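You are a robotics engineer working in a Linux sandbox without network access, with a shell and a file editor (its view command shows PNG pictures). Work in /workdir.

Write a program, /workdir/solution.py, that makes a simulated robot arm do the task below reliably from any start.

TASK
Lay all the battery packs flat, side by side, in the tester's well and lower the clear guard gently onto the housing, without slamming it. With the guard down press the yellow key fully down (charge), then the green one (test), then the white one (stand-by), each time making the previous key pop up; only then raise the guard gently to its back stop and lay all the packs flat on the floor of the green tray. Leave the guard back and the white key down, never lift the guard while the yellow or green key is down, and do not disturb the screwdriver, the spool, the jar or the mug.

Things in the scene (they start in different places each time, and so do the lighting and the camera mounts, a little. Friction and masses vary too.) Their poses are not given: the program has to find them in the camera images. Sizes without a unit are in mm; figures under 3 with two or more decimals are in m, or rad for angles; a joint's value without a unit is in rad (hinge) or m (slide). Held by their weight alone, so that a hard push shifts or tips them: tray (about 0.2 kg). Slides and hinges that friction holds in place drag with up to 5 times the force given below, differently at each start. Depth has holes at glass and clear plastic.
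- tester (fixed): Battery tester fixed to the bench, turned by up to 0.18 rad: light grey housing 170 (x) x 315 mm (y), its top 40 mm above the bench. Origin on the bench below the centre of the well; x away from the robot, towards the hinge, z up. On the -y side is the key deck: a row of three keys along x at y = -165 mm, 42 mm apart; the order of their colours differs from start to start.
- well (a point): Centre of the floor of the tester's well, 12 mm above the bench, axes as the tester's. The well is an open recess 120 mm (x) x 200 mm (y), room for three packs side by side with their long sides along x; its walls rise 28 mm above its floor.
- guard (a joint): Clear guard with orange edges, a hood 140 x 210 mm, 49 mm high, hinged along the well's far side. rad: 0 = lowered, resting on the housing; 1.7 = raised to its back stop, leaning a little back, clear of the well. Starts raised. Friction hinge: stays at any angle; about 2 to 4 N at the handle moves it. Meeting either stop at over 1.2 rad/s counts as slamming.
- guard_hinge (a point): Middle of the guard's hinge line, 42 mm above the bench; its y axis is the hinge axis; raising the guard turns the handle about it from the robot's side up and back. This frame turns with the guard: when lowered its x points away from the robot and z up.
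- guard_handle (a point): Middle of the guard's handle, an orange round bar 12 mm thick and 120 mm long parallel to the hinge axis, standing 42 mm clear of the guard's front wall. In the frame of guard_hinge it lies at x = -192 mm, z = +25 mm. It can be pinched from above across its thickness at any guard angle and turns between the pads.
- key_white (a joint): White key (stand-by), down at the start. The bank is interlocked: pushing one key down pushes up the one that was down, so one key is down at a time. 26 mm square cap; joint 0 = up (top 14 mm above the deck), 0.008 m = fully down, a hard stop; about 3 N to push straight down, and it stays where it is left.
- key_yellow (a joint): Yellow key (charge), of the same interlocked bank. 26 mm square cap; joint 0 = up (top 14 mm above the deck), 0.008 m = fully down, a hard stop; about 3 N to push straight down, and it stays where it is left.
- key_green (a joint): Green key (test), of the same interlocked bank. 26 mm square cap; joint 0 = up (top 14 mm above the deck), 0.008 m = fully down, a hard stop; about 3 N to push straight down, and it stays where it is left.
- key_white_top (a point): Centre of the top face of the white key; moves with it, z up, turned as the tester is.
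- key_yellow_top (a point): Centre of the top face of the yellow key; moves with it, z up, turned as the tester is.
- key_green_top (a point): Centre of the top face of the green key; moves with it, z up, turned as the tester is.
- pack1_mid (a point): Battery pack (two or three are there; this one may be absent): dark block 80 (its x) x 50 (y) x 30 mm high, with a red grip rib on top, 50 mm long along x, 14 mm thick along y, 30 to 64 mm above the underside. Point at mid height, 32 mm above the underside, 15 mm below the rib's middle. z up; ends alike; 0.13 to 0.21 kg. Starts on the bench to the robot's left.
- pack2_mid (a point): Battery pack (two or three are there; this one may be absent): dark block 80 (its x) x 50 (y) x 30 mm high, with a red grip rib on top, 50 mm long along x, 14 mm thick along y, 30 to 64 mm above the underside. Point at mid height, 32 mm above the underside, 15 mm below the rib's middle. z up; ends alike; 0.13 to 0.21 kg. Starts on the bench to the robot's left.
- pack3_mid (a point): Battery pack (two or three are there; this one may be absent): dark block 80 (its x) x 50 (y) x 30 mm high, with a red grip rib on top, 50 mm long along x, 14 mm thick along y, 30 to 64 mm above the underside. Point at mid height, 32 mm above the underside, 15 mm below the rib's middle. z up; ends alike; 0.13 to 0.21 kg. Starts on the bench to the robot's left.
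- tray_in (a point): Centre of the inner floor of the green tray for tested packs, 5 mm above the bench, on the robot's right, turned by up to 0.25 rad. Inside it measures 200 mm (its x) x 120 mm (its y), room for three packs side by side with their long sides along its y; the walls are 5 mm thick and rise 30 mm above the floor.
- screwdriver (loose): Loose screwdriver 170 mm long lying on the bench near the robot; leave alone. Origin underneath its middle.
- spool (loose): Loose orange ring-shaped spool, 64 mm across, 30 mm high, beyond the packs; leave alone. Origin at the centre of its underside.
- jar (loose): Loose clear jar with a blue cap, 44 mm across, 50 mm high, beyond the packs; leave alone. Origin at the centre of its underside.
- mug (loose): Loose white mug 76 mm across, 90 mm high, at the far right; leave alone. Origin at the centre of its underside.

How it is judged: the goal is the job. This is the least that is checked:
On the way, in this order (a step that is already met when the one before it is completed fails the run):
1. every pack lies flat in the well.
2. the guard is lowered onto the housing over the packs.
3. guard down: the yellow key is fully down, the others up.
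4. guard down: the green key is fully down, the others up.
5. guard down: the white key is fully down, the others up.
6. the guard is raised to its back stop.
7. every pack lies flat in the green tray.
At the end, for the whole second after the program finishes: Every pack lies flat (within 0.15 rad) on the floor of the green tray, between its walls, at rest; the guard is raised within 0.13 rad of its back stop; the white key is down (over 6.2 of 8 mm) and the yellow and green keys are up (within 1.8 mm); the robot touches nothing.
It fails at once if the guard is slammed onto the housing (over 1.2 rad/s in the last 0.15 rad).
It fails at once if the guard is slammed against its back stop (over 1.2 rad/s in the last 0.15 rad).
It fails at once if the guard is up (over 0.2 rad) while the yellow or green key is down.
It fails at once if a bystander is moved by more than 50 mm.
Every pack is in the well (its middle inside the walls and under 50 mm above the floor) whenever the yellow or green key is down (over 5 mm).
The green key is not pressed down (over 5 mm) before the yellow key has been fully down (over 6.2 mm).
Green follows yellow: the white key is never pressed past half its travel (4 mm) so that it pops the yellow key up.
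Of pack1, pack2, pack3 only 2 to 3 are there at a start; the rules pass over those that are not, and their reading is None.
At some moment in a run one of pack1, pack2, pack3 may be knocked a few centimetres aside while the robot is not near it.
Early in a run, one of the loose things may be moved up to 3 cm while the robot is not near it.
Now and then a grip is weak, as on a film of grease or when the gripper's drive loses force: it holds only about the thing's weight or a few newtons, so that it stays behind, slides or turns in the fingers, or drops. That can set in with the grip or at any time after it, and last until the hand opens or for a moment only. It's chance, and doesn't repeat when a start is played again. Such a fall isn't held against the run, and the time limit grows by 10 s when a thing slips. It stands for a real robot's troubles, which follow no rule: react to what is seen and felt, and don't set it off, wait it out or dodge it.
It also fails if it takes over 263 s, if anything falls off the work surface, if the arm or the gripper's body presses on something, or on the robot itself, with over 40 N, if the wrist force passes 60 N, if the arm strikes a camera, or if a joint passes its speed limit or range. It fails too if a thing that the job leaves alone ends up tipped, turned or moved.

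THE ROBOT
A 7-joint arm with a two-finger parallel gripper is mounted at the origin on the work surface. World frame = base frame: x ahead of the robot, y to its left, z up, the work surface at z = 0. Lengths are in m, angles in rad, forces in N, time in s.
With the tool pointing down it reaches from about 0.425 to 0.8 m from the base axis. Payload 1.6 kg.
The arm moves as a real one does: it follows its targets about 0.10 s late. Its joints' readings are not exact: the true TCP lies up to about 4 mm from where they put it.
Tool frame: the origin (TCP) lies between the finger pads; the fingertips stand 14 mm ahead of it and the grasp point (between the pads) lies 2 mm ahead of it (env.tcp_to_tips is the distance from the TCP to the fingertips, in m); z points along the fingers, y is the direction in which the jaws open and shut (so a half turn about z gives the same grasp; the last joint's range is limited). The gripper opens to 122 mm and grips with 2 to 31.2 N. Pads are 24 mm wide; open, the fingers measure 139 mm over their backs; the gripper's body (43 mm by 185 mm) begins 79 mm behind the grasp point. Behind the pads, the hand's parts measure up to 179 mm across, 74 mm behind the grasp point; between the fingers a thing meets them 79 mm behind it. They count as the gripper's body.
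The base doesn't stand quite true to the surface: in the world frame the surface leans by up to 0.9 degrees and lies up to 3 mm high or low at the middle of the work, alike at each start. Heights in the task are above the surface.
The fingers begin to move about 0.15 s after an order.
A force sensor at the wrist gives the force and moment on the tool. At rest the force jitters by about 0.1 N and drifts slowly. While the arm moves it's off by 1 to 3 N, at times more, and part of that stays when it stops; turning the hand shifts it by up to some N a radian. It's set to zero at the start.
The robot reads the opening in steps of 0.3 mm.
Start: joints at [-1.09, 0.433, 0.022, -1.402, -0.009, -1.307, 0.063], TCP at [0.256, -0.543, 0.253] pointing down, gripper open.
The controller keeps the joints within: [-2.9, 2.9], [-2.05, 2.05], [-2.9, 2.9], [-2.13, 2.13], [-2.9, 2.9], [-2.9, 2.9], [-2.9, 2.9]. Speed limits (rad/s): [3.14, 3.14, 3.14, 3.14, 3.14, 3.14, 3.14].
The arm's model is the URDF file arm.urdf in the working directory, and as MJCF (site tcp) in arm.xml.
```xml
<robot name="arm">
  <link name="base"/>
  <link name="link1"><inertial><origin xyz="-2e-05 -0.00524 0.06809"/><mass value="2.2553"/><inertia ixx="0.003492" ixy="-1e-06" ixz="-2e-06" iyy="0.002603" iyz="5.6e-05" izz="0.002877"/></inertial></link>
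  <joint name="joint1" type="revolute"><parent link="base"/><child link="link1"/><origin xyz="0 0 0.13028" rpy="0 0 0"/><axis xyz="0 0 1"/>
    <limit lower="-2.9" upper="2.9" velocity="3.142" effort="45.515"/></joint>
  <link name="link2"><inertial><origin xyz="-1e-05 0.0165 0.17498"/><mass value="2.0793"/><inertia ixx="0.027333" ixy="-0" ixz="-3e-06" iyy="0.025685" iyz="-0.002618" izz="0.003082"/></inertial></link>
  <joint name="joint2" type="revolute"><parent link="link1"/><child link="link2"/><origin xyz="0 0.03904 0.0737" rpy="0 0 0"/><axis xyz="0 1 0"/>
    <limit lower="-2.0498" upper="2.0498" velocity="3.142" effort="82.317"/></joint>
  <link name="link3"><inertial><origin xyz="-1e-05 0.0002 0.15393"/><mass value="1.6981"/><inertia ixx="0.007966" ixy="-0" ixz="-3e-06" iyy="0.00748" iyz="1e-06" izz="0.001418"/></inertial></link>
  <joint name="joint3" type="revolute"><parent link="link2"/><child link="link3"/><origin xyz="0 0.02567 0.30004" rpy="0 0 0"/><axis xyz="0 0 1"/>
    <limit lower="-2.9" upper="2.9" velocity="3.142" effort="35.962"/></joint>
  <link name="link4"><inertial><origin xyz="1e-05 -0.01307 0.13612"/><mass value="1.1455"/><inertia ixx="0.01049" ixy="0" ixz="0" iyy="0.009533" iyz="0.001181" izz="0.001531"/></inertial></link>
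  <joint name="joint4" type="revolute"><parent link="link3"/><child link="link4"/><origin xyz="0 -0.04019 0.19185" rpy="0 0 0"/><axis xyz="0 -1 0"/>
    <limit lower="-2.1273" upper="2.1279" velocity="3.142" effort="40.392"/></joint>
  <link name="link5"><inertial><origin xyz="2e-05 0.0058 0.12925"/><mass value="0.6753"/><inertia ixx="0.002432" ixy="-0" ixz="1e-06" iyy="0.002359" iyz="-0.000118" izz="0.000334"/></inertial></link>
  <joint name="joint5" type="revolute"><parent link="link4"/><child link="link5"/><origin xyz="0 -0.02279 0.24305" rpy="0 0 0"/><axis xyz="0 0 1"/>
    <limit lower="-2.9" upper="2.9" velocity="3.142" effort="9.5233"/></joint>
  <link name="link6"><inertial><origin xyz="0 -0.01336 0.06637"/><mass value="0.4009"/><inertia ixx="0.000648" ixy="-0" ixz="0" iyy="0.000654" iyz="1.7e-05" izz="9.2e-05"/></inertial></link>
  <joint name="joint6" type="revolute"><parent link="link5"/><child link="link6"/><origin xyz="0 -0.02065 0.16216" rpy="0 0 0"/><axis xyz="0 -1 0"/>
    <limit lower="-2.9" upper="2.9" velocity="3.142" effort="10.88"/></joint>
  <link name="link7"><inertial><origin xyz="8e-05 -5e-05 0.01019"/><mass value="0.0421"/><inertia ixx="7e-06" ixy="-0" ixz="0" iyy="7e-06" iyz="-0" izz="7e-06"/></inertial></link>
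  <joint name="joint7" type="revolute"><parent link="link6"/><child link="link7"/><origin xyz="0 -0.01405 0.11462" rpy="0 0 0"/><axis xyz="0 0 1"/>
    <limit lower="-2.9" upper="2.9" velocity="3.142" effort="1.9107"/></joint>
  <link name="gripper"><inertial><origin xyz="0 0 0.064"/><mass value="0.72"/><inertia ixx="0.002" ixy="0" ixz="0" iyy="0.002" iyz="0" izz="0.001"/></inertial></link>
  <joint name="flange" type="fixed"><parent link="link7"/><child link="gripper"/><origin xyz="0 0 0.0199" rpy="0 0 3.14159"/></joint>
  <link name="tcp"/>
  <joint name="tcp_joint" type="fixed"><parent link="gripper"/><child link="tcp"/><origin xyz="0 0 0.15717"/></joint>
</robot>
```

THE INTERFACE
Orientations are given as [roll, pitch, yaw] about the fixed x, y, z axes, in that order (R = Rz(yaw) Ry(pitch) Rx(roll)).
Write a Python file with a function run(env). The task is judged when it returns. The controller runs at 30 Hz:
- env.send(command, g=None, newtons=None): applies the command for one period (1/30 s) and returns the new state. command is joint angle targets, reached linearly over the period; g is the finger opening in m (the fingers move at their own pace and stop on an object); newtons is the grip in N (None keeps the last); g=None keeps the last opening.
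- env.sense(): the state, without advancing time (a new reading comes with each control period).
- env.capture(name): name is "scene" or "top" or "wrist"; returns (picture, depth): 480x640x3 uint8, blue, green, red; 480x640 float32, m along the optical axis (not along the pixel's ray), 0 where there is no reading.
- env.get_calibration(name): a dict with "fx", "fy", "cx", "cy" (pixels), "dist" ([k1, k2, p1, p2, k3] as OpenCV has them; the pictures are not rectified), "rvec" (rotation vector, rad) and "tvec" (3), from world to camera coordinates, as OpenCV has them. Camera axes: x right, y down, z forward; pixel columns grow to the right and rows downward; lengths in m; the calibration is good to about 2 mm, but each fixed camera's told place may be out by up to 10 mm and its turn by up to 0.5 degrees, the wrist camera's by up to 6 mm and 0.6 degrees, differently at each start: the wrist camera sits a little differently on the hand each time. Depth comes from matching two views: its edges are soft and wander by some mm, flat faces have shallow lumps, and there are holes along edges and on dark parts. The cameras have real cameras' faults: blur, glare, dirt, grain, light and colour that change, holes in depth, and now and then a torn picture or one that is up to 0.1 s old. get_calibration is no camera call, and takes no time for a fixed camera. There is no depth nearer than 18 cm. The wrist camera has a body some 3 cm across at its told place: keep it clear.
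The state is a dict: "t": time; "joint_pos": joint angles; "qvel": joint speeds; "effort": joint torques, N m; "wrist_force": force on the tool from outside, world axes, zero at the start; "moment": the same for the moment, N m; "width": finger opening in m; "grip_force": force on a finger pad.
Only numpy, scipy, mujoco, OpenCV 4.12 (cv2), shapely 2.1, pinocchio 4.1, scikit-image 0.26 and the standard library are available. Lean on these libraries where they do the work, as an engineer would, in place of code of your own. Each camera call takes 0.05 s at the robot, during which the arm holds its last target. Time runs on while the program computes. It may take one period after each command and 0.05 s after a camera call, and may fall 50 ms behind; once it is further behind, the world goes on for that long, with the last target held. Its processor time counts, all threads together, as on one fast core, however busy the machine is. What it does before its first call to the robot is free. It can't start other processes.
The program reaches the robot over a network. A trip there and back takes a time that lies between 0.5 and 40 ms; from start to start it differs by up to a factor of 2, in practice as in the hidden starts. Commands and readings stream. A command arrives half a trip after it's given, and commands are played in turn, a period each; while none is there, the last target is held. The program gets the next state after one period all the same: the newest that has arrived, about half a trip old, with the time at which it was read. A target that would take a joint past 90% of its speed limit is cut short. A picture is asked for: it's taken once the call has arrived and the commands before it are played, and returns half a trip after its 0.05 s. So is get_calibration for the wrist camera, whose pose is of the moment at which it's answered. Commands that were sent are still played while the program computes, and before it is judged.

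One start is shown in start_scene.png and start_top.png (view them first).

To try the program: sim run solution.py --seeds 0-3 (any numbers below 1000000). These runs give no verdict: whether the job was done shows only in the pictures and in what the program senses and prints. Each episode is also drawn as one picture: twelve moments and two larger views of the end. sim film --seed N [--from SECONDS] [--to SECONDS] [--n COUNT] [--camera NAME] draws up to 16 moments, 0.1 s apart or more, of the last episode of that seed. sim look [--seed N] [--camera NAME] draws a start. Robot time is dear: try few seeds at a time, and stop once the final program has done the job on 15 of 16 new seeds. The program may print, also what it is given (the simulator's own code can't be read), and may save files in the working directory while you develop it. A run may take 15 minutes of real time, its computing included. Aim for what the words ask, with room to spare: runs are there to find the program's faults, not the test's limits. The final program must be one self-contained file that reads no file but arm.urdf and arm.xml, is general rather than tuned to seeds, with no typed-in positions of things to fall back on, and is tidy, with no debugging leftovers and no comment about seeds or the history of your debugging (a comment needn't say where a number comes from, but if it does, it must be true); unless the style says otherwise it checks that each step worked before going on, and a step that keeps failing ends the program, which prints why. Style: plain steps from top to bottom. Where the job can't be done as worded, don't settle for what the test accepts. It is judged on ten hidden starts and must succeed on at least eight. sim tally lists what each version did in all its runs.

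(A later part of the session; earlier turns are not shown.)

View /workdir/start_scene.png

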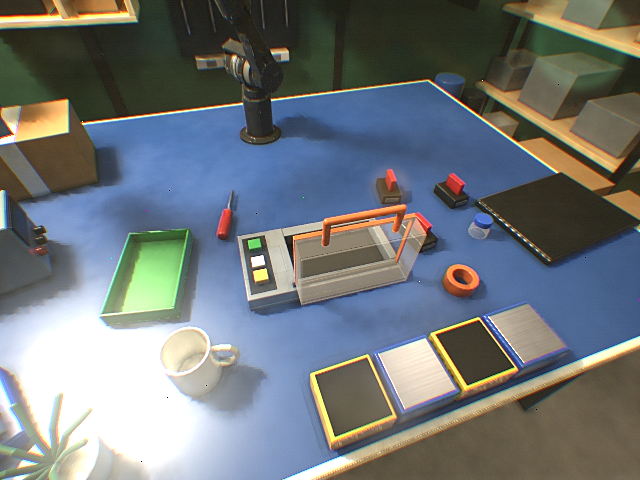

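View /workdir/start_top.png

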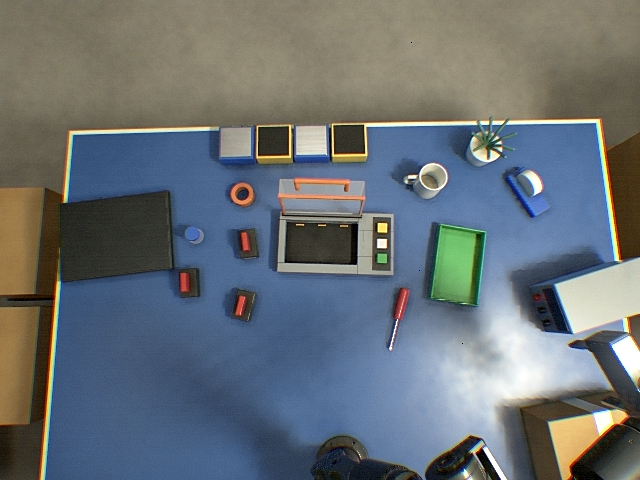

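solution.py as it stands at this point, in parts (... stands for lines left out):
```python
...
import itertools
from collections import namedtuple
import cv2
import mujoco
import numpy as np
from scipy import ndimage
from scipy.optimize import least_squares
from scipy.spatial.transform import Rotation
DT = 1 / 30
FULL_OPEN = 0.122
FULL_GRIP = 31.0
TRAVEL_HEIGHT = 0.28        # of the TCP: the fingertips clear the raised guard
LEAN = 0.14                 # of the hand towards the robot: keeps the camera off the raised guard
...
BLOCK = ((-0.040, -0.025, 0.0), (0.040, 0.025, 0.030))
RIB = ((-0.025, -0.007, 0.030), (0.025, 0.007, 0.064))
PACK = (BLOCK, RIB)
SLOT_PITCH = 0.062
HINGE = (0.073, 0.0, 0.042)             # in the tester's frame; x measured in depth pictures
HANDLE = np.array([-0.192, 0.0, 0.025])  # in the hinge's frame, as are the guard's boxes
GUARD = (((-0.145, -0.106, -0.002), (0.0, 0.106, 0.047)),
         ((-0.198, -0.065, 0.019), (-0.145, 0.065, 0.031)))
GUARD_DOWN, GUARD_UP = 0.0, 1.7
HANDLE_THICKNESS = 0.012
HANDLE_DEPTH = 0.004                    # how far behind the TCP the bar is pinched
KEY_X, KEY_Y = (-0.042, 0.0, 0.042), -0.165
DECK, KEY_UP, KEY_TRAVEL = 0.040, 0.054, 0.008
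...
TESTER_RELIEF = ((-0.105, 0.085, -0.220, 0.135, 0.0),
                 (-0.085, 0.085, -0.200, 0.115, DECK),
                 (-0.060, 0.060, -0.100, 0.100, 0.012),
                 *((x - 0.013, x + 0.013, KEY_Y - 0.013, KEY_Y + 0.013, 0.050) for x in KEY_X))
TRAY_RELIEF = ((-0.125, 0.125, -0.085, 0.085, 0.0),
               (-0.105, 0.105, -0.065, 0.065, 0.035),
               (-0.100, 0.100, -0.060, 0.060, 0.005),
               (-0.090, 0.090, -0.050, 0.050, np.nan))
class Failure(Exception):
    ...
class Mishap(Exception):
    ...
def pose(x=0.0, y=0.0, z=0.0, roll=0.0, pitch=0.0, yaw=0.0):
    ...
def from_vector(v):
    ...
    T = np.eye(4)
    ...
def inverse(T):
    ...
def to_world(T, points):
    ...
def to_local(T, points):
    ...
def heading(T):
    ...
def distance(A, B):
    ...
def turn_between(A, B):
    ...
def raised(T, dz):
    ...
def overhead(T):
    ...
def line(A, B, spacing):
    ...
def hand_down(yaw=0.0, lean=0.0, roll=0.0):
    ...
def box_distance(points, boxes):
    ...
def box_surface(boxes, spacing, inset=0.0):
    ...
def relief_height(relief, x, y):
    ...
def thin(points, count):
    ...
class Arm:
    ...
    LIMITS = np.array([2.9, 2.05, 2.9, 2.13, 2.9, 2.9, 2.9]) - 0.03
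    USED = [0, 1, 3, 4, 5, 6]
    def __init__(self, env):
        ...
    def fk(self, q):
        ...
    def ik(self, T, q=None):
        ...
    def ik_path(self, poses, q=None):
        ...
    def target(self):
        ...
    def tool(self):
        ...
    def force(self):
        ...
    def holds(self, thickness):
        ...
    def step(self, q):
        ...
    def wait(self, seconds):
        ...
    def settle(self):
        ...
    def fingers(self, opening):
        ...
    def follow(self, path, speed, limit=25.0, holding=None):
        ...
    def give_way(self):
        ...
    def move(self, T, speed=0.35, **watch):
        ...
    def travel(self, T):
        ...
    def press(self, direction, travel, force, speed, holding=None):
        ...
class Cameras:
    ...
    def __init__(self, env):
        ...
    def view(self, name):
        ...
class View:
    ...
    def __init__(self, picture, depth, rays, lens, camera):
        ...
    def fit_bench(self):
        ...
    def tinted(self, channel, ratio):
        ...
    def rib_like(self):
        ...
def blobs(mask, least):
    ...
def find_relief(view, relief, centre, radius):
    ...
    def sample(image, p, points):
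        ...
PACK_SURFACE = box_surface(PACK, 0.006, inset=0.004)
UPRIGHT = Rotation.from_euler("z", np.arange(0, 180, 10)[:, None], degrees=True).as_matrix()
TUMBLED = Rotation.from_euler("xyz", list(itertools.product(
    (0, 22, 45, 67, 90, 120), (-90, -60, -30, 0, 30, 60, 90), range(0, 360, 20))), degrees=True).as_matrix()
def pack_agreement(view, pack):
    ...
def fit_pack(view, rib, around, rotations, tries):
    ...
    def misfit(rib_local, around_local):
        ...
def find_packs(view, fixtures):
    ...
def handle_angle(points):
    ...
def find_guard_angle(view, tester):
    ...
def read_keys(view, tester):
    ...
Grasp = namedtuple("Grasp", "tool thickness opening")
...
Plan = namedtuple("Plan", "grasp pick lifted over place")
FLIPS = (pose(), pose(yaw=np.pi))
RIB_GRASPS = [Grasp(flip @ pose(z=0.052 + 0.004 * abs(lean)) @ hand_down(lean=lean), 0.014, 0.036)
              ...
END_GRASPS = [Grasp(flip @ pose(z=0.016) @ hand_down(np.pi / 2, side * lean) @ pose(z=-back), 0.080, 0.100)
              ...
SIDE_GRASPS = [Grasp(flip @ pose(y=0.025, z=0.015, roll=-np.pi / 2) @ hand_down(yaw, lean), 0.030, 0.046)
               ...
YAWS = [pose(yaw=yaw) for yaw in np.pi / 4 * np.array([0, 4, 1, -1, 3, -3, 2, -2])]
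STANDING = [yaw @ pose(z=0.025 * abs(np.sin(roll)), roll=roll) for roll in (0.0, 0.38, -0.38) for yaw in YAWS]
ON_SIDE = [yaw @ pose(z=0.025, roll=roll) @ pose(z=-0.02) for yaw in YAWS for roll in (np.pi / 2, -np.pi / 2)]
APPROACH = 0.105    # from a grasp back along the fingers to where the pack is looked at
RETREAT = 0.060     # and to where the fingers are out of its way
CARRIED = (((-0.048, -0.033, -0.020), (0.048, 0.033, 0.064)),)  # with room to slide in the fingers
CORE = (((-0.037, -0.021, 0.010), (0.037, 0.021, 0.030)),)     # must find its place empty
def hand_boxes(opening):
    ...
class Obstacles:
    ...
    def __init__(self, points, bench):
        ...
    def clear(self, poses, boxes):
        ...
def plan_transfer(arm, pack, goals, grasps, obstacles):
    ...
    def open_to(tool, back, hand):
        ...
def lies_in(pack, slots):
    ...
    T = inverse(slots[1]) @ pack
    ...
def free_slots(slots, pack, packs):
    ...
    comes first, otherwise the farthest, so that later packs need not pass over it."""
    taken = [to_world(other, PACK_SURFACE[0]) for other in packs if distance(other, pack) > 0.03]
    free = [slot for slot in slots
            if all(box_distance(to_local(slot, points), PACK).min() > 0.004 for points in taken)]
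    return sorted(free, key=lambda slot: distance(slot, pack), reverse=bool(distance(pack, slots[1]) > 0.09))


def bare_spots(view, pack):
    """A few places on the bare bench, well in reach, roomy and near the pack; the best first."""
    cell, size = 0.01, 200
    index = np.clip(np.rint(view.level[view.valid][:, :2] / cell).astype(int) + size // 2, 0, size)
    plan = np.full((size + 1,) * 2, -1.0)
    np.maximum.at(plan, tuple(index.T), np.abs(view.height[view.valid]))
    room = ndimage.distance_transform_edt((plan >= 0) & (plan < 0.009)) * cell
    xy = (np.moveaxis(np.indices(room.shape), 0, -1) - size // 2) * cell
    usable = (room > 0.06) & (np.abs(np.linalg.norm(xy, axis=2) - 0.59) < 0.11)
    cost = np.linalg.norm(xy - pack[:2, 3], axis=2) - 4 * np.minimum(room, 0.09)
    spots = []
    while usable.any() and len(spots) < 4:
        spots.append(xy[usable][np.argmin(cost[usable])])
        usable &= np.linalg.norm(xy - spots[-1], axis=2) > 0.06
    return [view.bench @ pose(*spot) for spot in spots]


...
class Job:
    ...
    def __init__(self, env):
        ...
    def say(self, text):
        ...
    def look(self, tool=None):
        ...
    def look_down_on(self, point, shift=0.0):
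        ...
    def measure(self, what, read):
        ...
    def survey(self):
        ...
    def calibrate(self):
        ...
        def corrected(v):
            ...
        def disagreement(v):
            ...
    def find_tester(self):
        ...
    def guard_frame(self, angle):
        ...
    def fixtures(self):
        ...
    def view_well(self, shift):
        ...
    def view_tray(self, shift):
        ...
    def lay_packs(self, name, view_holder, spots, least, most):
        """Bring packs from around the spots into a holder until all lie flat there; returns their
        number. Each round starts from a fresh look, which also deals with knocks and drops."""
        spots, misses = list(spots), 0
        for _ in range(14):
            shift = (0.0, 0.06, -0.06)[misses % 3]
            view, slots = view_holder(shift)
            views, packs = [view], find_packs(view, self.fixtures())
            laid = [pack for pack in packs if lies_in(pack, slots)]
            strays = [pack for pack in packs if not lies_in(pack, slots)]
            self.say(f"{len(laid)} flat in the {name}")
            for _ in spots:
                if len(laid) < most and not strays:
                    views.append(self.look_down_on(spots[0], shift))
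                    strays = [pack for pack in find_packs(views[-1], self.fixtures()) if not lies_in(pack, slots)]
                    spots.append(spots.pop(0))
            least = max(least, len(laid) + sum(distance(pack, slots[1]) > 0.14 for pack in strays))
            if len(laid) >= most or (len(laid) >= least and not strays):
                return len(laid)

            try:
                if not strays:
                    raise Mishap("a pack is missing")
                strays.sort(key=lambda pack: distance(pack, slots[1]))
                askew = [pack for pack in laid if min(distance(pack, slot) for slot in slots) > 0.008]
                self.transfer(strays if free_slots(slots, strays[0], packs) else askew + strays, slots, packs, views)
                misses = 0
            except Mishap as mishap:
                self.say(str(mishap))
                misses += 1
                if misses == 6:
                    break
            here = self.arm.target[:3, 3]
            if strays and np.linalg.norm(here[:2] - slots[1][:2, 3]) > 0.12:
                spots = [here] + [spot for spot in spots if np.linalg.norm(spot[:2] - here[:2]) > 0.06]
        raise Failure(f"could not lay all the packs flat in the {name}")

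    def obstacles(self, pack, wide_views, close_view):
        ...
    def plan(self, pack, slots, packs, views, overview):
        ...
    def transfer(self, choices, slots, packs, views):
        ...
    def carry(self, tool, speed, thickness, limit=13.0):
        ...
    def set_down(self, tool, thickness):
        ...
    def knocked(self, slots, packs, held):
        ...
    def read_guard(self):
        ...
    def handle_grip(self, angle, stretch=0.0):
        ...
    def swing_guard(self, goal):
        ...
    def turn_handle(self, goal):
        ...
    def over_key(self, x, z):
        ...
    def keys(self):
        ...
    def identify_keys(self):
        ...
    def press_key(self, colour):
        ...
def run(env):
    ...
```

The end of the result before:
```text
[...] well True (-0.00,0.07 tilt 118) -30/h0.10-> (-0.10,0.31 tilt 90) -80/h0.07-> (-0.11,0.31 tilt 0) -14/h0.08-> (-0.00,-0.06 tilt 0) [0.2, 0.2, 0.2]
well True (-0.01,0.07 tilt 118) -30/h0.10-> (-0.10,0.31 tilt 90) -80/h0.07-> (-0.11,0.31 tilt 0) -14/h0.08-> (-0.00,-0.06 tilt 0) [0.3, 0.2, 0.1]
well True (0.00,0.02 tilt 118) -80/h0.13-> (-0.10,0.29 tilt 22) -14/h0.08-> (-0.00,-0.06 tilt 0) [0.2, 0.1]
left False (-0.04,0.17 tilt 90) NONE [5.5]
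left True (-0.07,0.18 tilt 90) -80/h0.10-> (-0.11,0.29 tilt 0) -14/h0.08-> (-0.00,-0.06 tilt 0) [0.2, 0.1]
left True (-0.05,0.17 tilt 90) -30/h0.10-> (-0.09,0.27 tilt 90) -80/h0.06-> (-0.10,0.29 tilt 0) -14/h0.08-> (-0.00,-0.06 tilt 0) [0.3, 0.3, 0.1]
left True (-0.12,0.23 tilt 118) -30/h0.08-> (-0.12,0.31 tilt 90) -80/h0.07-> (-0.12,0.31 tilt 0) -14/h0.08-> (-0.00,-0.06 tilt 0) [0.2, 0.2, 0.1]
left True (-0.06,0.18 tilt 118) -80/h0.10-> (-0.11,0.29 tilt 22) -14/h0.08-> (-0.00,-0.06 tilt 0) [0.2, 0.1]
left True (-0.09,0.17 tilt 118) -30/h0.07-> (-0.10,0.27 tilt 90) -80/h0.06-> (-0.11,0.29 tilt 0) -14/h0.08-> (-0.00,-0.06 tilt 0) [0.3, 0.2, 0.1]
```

```bash
cd /workdir; python - <<'E'
s=open('solution.py').read()
def rep(a,b):
    global s
    assert s.count(a)==1,(a,s.count(a)); s=s.replace(a,b)
rep("for _ in spots:","for _ in range(len(spots)):")
rep("(room > 0.06)","(room > 0.068)")
rep('''                askew = [pack for pack in laid if min(distance(pack, slot) for slot in slots) > 0.008]
                self.transfer(strays if free_slots(slots, strays[0], packs) else askew + strays, slots, packs, views)
''','''                if not free_slots(slots, strays[0], packs):
                    strays = most_askew(laid, slots) + strays
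                self.transfer(strays, slots, packs, views)
''')
rep('''def bare_spots(''','''def most_askew(packs, slots):
    """A list of the one pack that is farthest off the slots; empty if all lie well."""
    offsets = [min(abs((inverse(slot) @ pack)[1, 3]) for slot in slots) for pack in packs]
    return [packs[np.argmax(offsets)]] if max(offsets, default=0) > 0.006 else []


def bare_spots(''')
open('solution.py','w').write(s)
E
mk(){ cat solution.py wrap.txt drops.txt > dev$1.py; echo "Y_IN, Y_OUT, WEAK = $2, $3, $4" >> dev$1.py; }
mk A 0.185 0.14 False; mk B 0.14 0.11 False
mkdir -p old; mv data/r_* old/
sim run devA.py --seeds 2,7 > outA.txt 2>&1 & sim run devB.py --seeds 4,8 > outB.txt 2>&1; wait; cat outA.txt outB.txt
```

```text
seed 2: ran (172.29 s, 6.4 s of it while the program computed)
  peaks (forces smoothed over 0.04 s; joint_speed as a share of its limit): {'wrist_N': 21.3, 'joint_speed': 0.69}
  printed:
       8.3 s  tester found; its three views agree to 0.4 mm
      14.4 s  0 flat in the well
      22.1 s  ### forced drop in at [-0.022  0.183  0.123]
      23.7 s  the pack slipped out of the fingers
      25.8 s  0 flat in the well
      39.6 s  1 flat in the well
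      55.3 s  2 flat in the well
      73.8 s  guard at -0.00 rad
      81.2 s  yellow pressed; keys are down by [0.7 1.  7.9] mm
      86.2 s  green pressed; keys are down by [8.1 0.7 0.5] mm
      91.3 s  white pressed; keys are down by [0.7 8.3 0.5] mm
     105.9 s  guard at 1.69 rad
     108.9 s  0 flat in the tray
     118.8 s  ### forced drop out at [-0.048 -0.242  0.136]
     120.3 s  the pack slipped out of the fingers
     123.2 s  0 flat in the tray
     142.9 s  1 flat in the tray
     145.4 s  a pack is missing
     148.2 s  1 flat in the tray
     150.9 s  a pack is missing
     153.2 s  1 flat in the tray
     155.8 s  a pack is missing
     158.2 s  1 flat in the tray
     160.9 s  a pack is missing
     163.2 s  1 flat in the tray
     165.8 s  a pack is missing
     168.0 s  1 flat in the tray
     170.6 s  a pack is missing
     170.6 s  stopped: could not lay all the packs flat in the tray
    data/r_5803_419 [-1.8 -3.7 -1. ] {'send': 279.02934408187866, 'cap': 59.49411606788635} 358.41736030578613 48
seed 7: ran (189.25 s, 5.86 s of it while the program computed)
  peaks (forces smoothed over 0.04 s; joint_speed as a share of its limit): {'wrist_N': 21.41, 'joint_speed': 0.71}
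  printed:
       8.4 s  tester found; its three views agree to 0.4 mm
      14.4 s  0 flat in the well
      22.1 s  ### forced drop in at [-0.025  0.179  0.12 ]
      23.7 s  the pack slipped out of the fingers
      25.8 s  0 flat in the well
      39.3 s  1 flat in the well
      59.3 s  2 flat in the well
      77.0 s  3 flat in the well
      91.4 s  guard at -0.00 rad
      98.5 s  yellow pressed; keys are down by [0.7 7.8 1.5] mm
     103.9 s  green pressed; keys are down by [8.3 0.6 0.9] mm
     109.2 s  white pressed; keys are down by [0.8 0.5 8.4] mm
     123.8 s  guard at 1.69 rad
     126.8 s  0 flat in the tray
     137.3 s  ### forced drop out at [-0.074 -0.285  0.134]
     138.8 s  the pack slipped out of the fingers
     142.0 s  0 flat in the tray
     152.2 s  the pack slipped out of the fingers
     155.4 s  0 flat in the tray
     155.4 s  no way to get at the pack
     157.2 s  0 flat in the tray
     157.2 s  no way to get at the pack
     159.1 s  0 flat in the tray
     171.9 s  the way was not clear; the pack is put back
     175.0 s  0 flat in the tray
     187.9 s  the way was not clear; the pack is put back
     187.9 s  stopped: could not lay all the packs flat in the tray
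    data/r_5809_473 [0.5 0.5 0.1] {'send': 314.63764452934265, 'cap': 65.68332505226135} 399.13169717788696 52
seed 2 drawn, picture: /workdir/pics/film_16_2.png
seed 7 drawn, picture: /workdir/pics/film_16_7.png
2 run
seed 4: ran (191.16 s, 7.62 s of it while the program computed)
  peaks (forces smoothed over 0.04 s; joint_speed as a share of its limit): {'wrist_N': 21.75, 'joint_speed': 0.58}
  printed:
       8.5 s  tester found; its three views agree to 0.3 mm
      14.4 s  0 flat in the well
      24.1 s  ### forced drop in at [-0.11   0.132  0.126]
      25.6 s  the pack slipped out of the fingers
      27.8 s  0 flat in the well
      44.2 s  0 flat in the well
      62.4 s  1 flat in the well
      79.7 s  2 flat in the well
      99.4 s  guard at -0.01 rad
     106.6 s  yellow pressed; keys are down by [8.3 0.7 0.8] mm
     111.7 s  green pressed; keys are down by [0.7 0.7 8.1] mm
     116.4 s  white pressed; keys are down by [0.6 8.3 0.6] mm
     131.2 s  guard at 1.69 rad
     134.0 s  0 flat in the tray
     144.5 s  ### forced drop out at [-0.081 -0.293  0.141]
     146.1 s  the pack slipped out of the fingers
     149.0 s  0 flat in the tray
     149.0 s  no way to get at the pack
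     151.1 s  0 flat in the tray
     170.0 s  1 flat in the tray
     170.0 s  no way to get at the pack
     171.9 s  1 flat in the tray
     171.9 s  no way to get at the pack
     174.2 s  1 flat in the tray
     177.0 s  a pack is missing
     179.4 s  1 flat in the tray
     182.0 s  a pack is missing
     184.3 s  1 flat in the tray
     184.3 s  no way to get at the pack
     186.7 s  1 flat in the tray
     189.5 s  a pack is missing
     189.5 s  stopped: could not lay all the packs flat in the tray
    data/r_5720_249 [-1.3  1.8  0.5] {'send': 296.0389199256897, 'cap': 70.04823613166809} 389.5300440788269 57
seed 8: ran (186.37 s, 3.78 s of it while the program computed)
  peaks (forces smoothed over 0.04 s; joint_speed as a share of its limit): {'wrist_N': 21.54, 'joint_speed': 0.58}
  printed:
       8.1 s  tester found; its three views agree to 0.4 mm
      13.9 s  0 flat in the well
      21.9 s  ### forced drop in at [0.008 0.135 0.121]
      23.5 s  the pack slipped out of the fingers
      25.1 s  1 flat in the well
      41.6 s  2 flat in the well
      54.2 s  2 flat in the well
      69.0 s  3 flat in the well
      83.2 s  guard at -0.00 rad
      90.8 s  yellow pressed; keys are down by [0.6 1.  7.9] mm
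      96.1 s  green pressed; keys are down by [8.1 0.7 0.6] mm
     101.3 s  white pressed; keys are down by [0.7 8.4 0.7] mm
     115.5 s  guard at 1.69 rad
     118.2 s  0 flat in the tray
     128.3 s  ### forced drop out at [-0.103 -0.274  0.137]
     129.8 s  the pack slipped out of the fingers
     132.8 s  0 flat in the tray
     148.4 s  1 flat in the tray
     166.4 s  2 flat in the tray
     184.7 s  3 flat in the tray
     184.7 s  done
    data/r_5711_508 [ 0.9 -1.3 -0.3] {'send': 287.2433223724365, 'cap': 58.10912275314331} 358.43932127952576 46
seed 4 drawn, picture: /workdir/pics/film_17_4.png
seed 8 drawn, picture: /workdir/pics/film_17_8.png
2 run
```

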